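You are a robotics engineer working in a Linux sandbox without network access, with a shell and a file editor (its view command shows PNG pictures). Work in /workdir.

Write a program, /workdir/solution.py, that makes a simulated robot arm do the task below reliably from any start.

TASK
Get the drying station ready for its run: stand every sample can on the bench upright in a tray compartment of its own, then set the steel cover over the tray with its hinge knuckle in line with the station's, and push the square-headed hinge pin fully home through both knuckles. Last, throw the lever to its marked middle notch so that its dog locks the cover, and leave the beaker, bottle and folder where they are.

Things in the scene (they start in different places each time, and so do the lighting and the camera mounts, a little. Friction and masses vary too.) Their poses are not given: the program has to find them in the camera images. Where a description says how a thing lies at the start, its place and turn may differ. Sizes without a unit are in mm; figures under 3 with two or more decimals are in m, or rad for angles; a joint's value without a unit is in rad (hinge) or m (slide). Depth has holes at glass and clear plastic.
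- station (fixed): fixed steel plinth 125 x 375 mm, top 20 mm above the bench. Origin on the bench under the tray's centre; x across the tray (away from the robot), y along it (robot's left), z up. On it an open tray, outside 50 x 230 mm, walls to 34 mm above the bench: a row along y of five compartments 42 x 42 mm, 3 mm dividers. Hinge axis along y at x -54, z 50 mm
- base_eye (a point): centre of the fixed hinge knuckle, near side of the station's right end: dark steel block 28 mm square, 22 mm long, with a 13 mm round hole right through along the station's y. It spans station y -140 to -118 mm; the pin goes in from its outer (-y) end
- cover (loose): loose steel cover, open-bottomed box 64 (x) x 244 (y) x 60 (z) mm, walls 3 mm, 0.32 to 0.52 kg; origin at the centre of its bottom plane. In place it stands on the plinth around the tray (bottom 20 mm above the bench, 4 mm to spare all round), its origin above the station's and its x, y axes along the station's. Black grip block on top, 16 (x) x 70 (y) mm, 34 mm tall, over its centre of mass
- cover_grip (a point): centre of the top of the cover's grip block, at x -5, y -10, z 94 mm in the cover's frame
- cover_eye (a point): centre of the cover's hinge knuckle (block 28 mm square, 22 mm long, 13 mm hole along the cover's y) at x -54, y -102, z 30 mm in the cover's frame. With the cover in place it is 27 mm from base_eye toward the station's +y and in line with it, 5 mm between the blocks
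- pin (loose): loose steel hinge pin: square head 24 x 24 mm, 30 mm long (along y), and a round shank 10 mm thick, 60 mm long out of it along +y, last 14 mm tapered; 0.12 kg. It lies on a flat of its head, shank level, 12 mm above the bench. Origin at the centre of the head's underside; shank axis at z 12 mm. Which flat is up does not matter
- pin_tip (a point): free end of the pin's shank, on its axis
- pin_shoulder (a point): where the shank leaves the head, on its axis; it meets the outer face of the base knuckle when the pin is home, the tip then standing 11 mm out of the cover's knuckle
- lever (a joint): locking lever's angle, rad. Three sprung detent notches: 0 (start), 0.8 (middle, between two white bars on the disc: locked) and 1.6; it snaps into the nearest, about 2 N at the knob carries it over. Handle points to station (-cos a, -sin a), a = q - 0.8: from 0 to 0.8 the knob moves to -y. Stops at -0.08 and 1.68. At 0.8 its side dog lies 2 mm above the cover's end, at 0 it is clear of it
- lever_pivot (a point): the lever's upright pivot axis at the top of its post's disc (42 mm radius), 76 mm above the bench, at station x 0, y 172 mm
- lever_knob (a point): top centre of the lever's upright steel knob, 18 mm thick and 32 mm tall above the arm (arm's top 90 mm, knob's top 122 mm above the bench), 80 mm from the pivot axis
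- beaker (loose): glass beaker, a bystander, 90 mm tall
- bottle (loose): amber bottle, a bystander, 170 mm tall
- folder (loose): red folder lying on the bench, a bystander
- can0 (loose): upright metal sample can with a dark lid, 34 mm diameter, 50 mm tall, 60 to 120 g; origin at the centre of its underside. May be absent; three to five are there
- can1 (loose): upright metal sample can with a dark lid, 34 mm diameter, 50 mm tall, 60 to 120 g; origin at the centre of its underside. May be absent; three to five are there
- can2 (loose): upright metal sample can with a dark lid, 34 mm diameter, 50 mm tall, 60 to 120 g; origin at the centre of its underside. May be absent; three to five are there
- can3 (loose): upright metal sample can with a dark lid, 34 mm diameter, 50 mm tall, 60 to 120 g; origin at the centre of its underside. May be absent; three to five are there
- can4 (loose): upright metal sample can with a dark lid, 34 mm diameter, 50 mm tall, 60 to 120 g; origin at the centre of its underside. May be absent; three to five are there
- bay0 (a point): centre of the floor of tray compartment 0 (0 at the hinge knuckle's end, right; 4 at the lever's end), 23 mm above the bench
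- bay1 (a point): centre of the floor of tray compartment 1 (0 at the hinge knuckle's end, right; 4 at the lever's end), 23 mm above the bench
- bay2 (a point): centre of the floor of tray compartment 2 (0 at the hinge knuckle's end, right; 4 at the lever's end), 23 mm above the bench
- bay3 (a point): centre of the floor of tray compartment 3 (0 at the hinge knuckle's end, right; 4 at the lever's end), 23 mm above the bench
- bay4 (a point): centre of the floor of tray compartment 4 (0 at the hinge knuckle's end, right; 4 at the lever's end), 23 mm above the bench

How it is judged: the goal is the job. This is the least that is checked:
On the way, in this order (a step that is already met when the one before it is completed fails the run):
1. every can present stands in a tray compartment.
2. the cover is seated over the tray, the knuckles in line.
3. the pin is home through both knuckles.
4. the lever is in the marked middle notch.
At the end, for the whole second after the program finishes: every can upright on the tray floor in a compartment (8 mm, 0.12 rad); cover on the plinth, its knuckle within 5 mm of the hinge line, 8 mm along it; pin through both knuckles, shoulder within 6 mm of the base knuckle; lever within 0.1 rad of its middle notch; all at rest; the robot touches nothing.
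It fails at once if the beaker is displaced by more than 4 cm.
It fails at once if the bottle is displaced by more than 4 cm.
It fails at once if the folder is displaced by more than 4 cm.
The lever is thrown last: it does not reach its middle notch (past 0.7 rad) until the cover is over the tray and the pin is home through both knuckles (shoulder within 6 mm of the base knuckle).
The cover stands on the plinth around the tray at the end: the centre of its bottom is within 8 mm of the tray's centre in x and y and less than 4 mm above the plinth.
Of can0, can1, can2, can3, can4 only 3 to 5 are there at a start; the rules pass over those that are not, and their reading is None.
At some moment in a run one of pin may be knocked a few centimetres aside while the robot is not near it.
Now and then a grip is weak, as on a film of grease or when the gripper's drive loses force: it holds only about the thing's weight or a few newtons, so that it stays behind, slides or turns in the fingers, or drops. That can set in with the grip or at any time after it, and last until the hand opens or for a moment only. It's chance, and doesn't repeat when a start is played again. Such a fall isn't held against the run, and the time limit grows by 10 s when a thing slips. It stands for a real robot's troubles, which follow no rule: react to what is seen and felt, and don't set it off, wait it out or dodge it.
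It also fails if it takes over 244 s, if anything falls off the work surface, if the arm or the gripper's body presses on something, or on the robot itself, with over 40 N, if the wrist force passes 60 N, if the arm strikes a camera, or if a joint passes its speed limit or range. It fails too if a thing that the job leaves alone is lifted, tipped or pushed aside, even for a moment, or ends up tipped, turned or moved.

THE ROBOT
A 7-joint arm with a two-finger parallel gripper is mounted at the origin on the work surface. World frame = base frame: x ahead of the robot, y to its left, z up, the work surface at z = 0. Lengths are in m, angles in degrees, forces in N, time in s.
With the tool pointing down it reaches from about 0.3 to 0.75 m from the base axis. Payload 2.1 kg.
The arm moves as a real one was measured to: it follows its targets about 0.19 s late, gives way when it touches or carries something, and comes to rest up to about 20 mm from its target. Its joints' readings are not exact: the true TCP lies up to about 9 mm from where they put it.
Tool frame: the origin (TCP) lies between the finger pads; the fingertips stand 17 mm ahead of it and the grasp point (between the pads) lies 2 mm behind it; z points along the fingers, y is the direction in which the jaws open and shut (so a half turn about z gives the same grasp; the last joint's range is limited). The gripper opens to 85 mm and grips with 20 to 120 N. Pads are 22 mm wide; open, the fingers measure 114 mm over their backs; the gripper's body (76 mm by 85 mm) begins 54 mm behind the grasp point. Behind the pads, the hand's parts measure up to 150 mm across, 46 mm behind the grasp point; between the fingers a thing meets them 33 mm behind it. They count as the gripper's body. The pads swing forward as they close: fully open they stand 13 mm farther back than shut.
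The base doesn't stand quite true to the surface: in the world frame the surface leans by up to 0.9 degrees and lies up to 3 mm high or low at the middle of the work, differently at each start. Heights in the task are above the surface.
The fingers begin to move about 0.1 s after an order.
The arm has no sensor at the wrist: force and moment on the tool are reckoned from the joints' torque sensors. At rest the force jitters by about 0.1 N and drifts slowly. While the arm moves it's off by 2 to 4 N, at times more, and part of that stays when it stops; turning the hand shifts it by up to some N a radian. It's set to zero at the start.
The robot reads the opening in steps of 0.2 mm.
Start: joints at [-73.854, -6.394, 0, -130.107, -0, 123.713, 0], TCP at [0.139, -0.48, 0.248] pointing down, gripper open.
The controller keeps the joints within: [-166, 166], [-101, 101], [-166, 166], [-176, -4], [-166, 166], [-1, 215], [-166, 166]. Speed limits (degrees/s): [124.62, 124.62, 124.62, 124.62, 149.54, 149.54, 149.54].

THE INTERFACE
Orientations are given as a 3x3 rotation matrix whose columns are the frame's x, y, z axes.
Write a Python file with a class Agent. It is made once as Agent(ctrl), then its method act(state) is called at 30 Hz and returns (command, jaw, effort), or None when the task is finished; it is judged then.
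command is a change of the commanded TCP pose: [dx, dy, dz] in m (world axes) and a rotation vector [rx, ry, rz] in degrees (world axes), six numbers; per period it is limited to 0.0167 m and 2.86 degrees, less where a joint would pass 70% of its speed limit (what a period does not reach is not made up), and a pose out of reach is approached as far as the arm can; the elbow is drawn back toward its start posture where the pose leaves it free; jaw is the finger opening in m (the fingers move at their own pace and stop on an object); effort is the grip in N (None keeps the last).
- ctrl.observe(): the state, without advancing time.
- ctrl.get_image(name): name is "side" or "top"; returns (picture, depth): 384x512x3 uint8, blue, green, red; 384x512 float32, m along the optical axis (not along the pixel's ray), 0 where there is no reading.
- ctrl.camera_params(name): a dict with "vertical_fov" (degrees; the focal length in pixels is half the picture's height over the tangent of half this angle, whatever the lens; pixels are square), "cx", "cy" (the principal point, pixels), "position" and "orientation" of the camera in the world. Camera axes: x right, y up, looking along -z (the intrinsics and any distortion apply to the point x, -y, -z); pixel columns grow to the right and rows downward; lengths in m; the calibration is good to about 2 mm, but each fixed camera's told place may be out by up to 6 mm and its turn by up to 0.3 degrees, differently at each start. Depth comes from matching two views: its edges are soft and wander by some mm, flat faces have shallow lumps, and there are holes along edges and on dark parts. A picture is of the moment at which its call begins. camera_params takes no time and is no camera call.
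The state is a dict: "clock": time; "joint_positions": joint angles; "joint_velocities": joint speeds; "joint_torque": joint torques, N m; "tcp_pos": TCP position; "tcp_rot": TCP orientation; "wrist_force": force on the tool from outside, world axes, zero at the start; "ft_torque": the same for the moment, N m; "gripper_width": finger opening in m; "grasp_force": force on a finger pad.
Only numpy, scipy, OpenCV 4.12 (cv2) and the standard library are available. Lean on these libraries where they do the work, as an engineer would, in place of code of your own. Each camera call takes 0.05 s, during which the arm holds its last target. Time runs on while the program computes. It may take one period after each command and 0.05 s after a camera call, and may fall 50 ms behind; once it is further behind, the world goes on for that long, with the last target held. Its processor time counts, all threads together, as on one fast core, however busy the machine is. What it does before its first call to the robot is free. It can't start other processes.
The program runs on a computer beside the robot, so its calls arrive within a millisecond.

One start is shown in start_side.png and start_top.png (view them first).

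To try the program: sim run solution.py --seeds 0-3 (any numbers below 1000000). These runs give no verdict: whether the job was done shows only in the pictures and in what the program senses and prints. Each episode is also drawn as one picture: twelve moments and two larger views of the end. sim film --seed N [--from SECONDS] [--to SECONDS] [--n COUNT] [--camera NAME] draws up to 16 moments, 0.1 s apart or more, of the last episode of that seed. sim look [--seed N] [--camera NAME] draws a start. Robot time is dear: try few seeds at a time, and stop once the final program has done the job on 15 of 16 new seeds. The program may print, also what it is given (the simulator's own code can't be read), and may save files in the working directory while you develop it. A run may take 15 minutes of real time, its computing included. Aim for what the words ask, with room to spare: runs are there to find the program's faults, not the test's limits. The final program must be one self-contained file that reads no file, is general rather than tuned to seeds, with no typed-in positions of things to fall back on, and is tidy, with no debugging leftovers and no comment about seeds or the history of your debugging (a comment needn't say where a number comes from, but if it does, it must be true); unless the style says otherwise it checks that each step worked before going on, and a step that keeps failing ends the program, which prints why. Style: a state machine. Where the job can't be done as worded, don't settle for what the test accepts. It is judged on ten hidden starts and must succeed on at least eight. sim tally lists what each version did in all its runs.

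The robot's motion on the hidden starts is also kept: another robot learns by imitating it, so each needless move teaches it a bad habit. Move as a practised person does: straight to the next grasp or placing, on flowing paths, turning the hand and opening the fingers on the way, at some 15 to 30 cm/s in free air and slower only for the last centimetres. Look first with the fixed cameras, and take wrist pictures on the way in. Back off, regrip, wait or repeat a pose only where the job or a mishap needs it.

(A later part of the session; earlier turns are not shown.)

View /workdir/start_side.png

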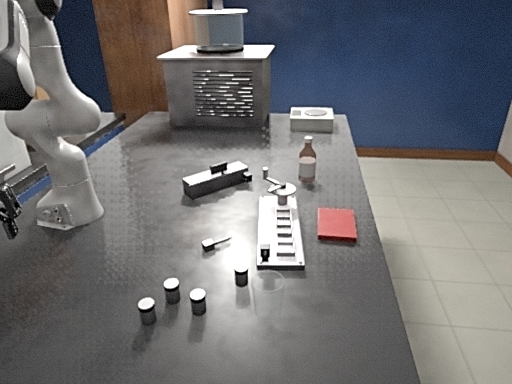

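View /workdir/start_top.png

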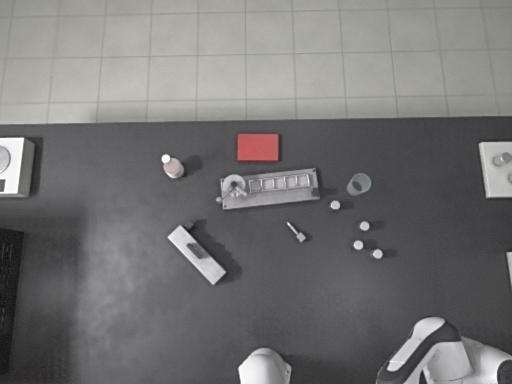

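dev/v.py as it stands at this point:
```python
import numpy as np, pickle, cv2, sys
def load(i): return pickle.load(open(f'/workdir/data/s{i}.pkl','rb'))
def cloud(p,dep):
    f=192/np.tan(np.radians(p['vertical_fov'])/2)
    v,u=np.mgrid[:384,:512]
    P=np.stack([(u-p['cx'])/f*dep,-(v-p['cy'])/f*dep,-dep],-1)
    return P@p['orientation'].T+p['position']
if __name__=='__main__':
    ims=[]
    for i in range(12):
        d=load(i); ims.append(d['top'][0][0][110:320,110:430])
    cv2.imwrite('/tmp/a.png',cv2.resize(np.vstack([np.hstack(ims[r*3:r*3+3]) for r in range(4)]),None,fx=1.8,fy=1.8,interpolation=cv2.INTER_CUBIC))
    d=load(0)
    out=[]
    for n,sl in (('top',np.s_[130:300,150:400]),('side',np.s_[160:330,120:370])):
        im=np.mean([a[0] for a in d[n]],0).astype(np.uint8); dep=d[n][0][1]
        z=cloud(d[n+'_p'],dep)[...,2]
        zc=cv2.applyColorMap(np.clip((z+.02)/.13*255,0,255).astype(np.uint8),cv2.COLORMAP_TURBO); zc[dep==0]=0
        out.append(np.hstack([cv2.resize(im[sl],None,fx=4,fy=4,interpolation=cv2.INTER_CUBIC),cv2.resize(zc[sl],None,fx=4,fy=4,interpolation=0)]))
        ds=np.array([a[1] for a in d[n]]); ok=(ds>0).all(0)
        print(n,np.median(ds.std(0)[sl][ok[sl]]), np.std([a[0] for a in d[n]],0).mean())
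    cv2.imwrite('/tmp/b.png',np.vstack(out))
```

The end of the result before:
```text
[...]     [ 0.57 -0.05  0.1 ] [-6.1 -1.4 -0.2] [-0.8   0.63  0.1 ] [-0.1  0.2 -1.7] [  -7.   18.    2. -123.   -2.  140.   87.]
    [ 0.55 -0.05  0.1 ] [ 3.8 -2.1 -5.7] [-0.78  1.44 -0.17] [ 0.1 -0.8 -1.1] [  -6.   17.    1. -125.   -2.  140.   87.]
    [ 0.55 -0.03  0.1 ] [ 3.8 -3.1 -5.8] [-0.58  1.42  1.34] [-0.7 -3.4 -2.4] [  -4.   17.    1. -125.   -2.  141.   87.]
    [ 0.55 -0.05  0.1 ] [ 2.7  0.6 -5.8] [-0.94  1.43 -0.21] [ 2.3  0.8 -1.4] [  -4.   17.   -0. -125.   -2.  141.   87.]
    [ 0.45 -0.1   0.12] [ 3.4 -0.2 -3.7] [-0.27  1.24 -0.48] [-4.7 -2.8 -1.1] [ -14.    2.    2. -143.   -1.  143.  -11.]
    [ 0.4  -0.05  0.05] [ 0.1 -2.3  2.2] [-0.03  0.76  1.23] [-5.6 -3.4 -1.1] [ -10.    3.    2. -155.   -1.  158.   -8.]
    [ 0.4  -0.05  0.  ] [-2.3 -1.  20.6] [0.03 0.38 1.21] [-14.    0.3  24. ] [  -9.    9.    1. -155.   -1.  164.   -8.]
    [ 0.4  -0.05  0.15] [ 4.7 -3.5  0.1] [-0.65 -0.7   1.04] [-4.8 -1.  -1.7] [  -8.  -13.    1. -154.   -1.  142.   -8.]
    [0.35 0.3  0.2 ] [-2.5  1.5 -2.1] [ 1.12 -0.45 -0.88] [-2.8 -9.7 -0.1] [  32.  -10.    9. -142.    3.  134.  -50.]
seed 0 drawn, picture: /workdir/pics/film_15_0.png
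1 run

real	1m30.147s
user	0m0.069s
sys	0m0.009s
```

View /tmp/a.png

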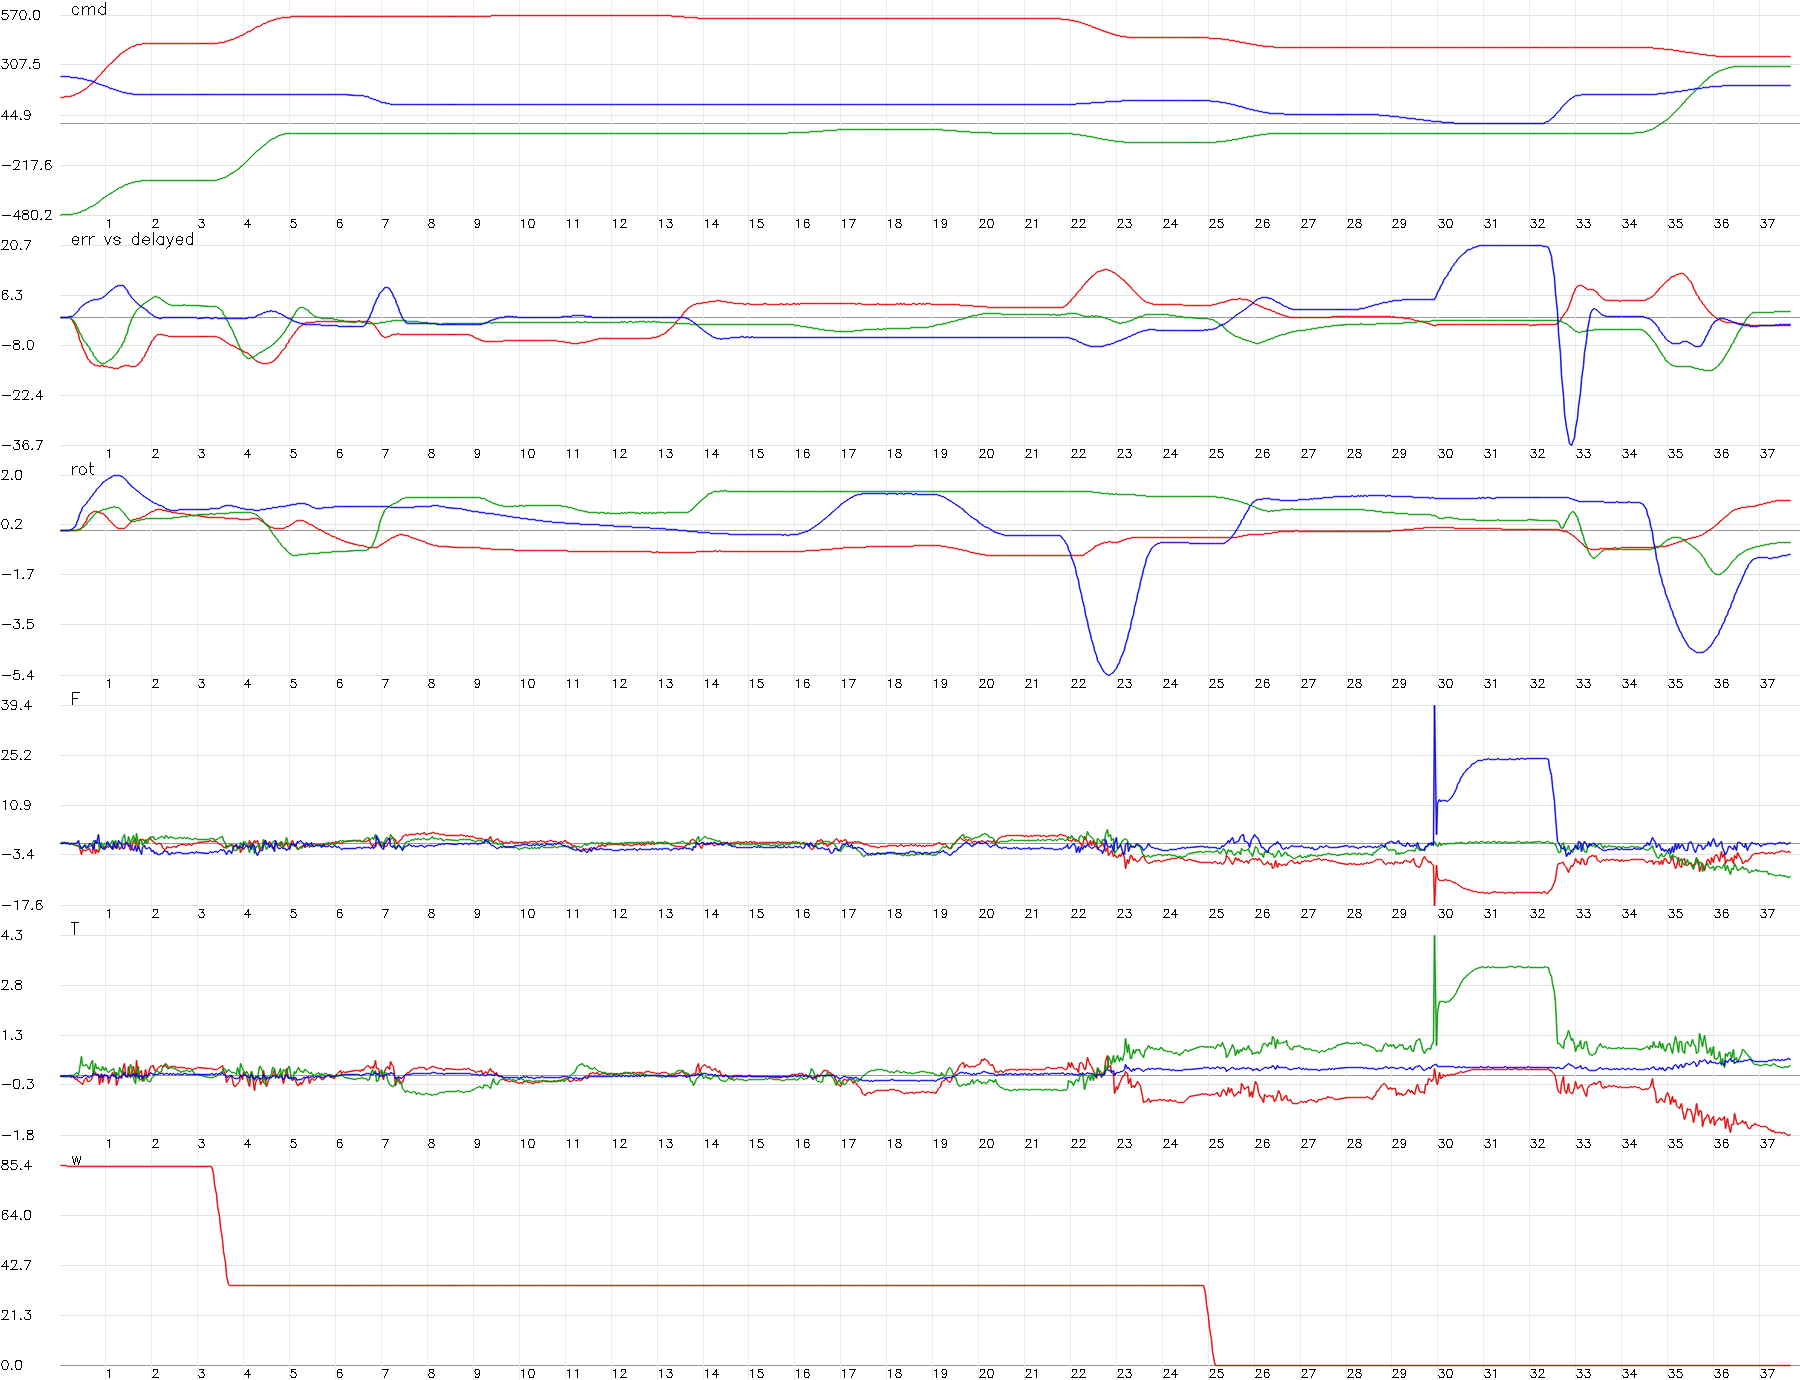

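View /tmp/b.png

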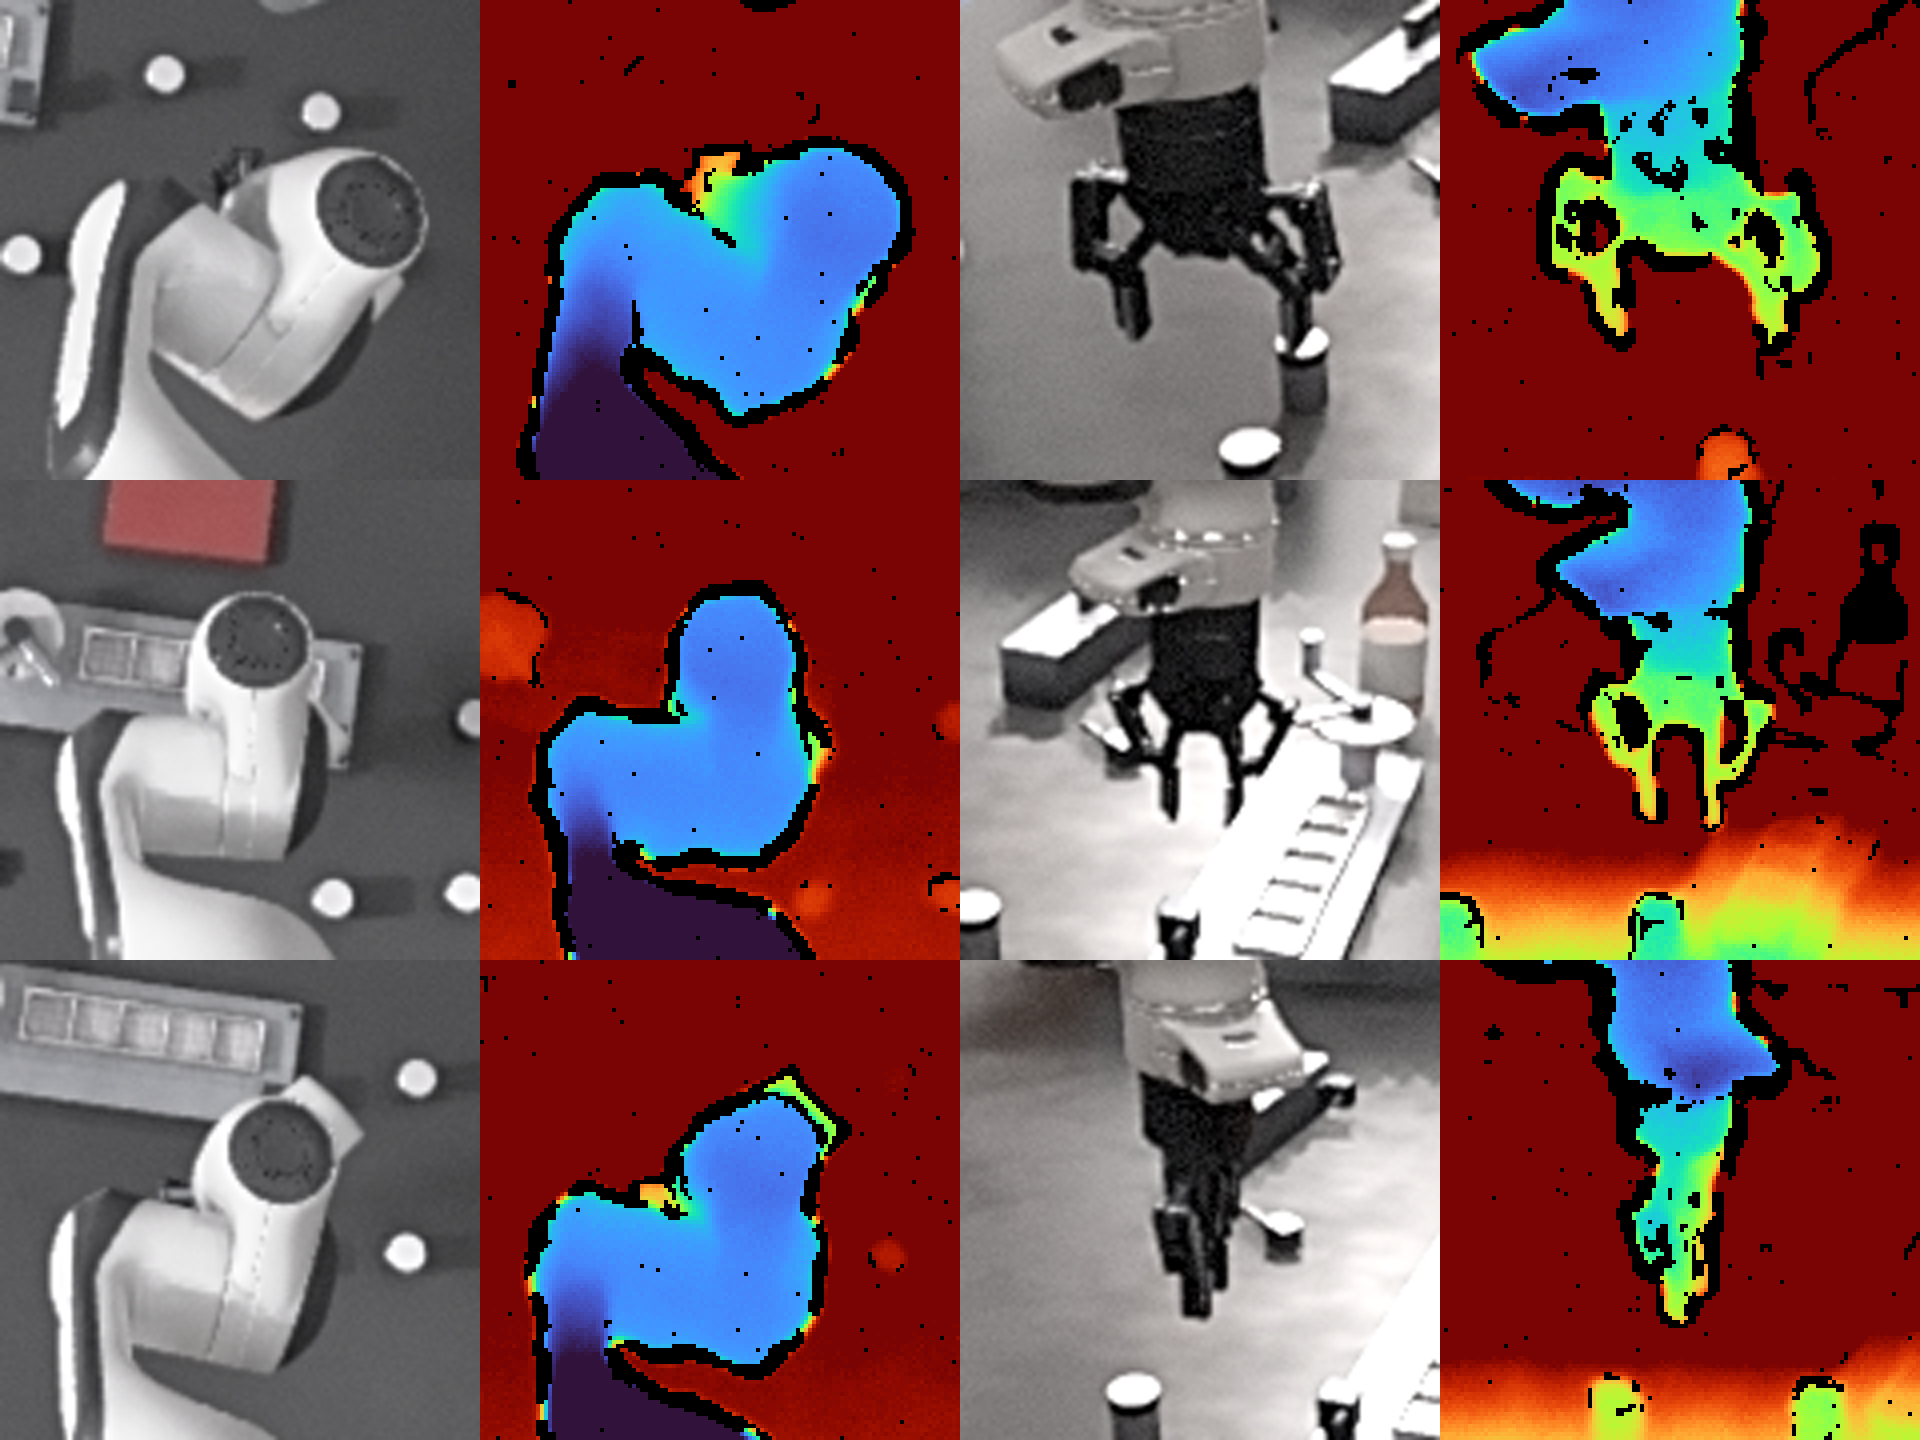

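```bash
cd /workdir; cat > dev/p1.py <<'E'
from v import *
from scipy import ndimage as ndi
def plane(P,dep):
    m=(dep>0)&(abs(P[...,2])<.025)&(P[...,0]>.25)&(P[...,0]<.72)&(abs(P[...,1])<.5)
    Q=P[m]; k=np.ones(len(Q),bool)
    for th in (.012,.008,.006,.006):
        c=np.linalg.lstsq(np.c_[Q[k,:2]-[.5,0],np.ones(k.sum())],Q[k,2],rcond=None)[0]
        r=Q[:,2]-np.c_[Q[:,:2]-[.5,0],np.ones(len(Q))]@c; k=abs(r)<th
    return c,r[k].std()
def proj(p,X):
    f=192/np.tan(np.radians(p['vertical_fov'])/2); q=(X-p['position'])@p['orientation']
    return np.stack([p['cx']+f*q[...,0]/-q[...,2],p['cy']-f*q[...,1]/-q[...,2]],-1)
rows=[];rs=[]
for i in range(12):
    d=load(i); o={}
    for n in ('top','side'):
        ds=np.array([a[1] for a in d[n]]); dep=ds.sum(0)/np.maximum((ds>0).sum(0),1)
        P=cloud(d[n+'_p'],dep); c,s=plane(P,dep); o[n]=(P,dep,c)
        print(i,n,np.round(np.degrees(c[:2]),2),round(c[2]*1e3,1),round(s*1e3,1),end=' | ')
    P,dep,c=o['top']; h=P[...,2]-(P[...,0]-.5)*c[0]-P[...,1]*c[1]-c[2]
    m=(dep>0)&(h>.012)&(h<.2)&(P[...,0]>.2)&(P[...,0]<.85)&(abs(P[...,1])<.55)
    lab,n=ndi.label(ndi.binary_closing(m)); k=np.argmax(np.bincount(lab.ravel())[1:])+1
    Q=P[(lab==k)&m&(h<.03)][:,:2]; (cx,cy),(w,l),a=cv2.minAreaRect(Q.astype(np.float32))
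    if w>l: w,l,a=l,w,a-90
    a=(a+90)%180-90
    print(np.round([cx,cy,w,l,a],3),np.round(np.median(h[(lab==k)&m&(h<.03)]),4))
    if i<4:
        X,Y=np.meshgrid(np.arange(90,-90,-.5),np.arange(230,-210,-.5),indexing='ij'); X=X/1e3;Y=Y/1e3;a=np.radians(a)
        x=cx+np.cos(a)*X-np.sin(a)*Y; y=cy+np.sin(a)*X+np.cos(a)*Y
        uv=proj(d['top_p'],np.stack([x,y,.02+(x-.5)*c[0]+y*c[1]+c[2]],-1)).astype(np.float32)
        im=np.mean([a[0] for a in d['top']],0).astype(np.uint8)
        rows.append(cv2.remap(im,uv,None,cv2.INTER_CUBIC))
        u,v=proj(d['side_p'],np.array([cx,cy,.02])).astype(int); im=np.mean([a[0] for a in d['side']],0).astype(np.uint8)
        rs.append(cv2.resize(im[v-60:v+60,u-50:u+50],None,fx=4.4,fy=4.4,interpolation=cv2.INTER_CUBIC))
cv2.imwrite('/tmp/a.png',np.vstack([np.hstack(rows[:2]),np.hstack(rows[2:]),np.hstack(rs)]))
ims=[load(i)['side'][0][0][110:384,60:400] for i in range(12)]
cv2.imwrite('/tmp/b.png',cv2.resize(np.vstack([np.hstack(ims[r*4:r*4+4]) for r in range(3)]),None,fx=1.4,fy=1.4,interpolation=cv2.INTER_CUBIC))
E
python3 dev/p1.py
```

View /tmp/a.png

View /tmp/b.png

```text
0 top [-0.05  0.58] 1.6 2.1 | 0 side [-0.23  0.59] 4.6 1.6 | [  0.626   0.032   0.137   0.414 -10.659] 0.0211
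1 top [-0.79  0.23] -10.6 2.2 | 1 side [-0.86 -0.11] -3.0 1.8 | [0.661 0.11  0.143 0.413 5.369] 0.021
2 top [0.37 0.61] 3.3 2.1 | 2 side [0.42 0.72] -8.5 1.8 | [ 0.696 -0.067  0.146  0.41  -6.738] 0.022
3 top [0.84 0.11] 9.0 2.2 | 3 side [1.   0.03] -9.5 1.7 | [0.625 0.043 0.143 0.408 1.362] 0.0203
4 top [-0.68 -0.19] -4.7 2.2 | 4 side [-0.62 -0.01] 3.1 1.7 | [ 0.529  0.096  0.139  0.424 -8.001] 0.021
5 top [-0.07  0.83] -4.3 2.2 | 5 side [0.06 0.91] 0.9 1.7 | [ 0.64   0.066  0.139  0.418 -4.565] 0.022
6 top [-0.56 -0.11] 4.2 2.1 | 6 side [-0.34  0.11] 0.5 1.8 | [ 0.651  0.052  0.139  0.417 -2.525] 0.0215
7 top [0.69 0.65] -1.1 2.1 | 7 side [0.48 0.71] -0.7 1.8 | [ 0.662 -0.011  0.14   0.415 -5.074] 0.021
8 top [-0.33 -0.09] -1.4 2.2 | 8 side [-0.48 -0.23] -0.7 1.9 | [ 0.598 -0.032  0.136  0.404  4.694] 0.0203
9 top [-0.6  -0.28] -2.4 2.2 | 9 side [-0.63 -0.08] 0.8 1.7 | [0.654 0.061 0.144 0.412 3.81 ] 0.0213
10 top [-0.66  0.52] 4.7 2.2 | 10 side [-0.78  0.56] 5.2 1.7 | [ 5.700e-01  2.000e-03  1.390e-01  4.060e-01 -8.114e+00] 0.0205
11 top [ 0.14 -0.34] 0.5 2.1 | 11 side [ 0.4  -0.21] 2.9 1.8 | [ 0.587 -0.048  0.137  0.41  -8.119] 0.0216
```

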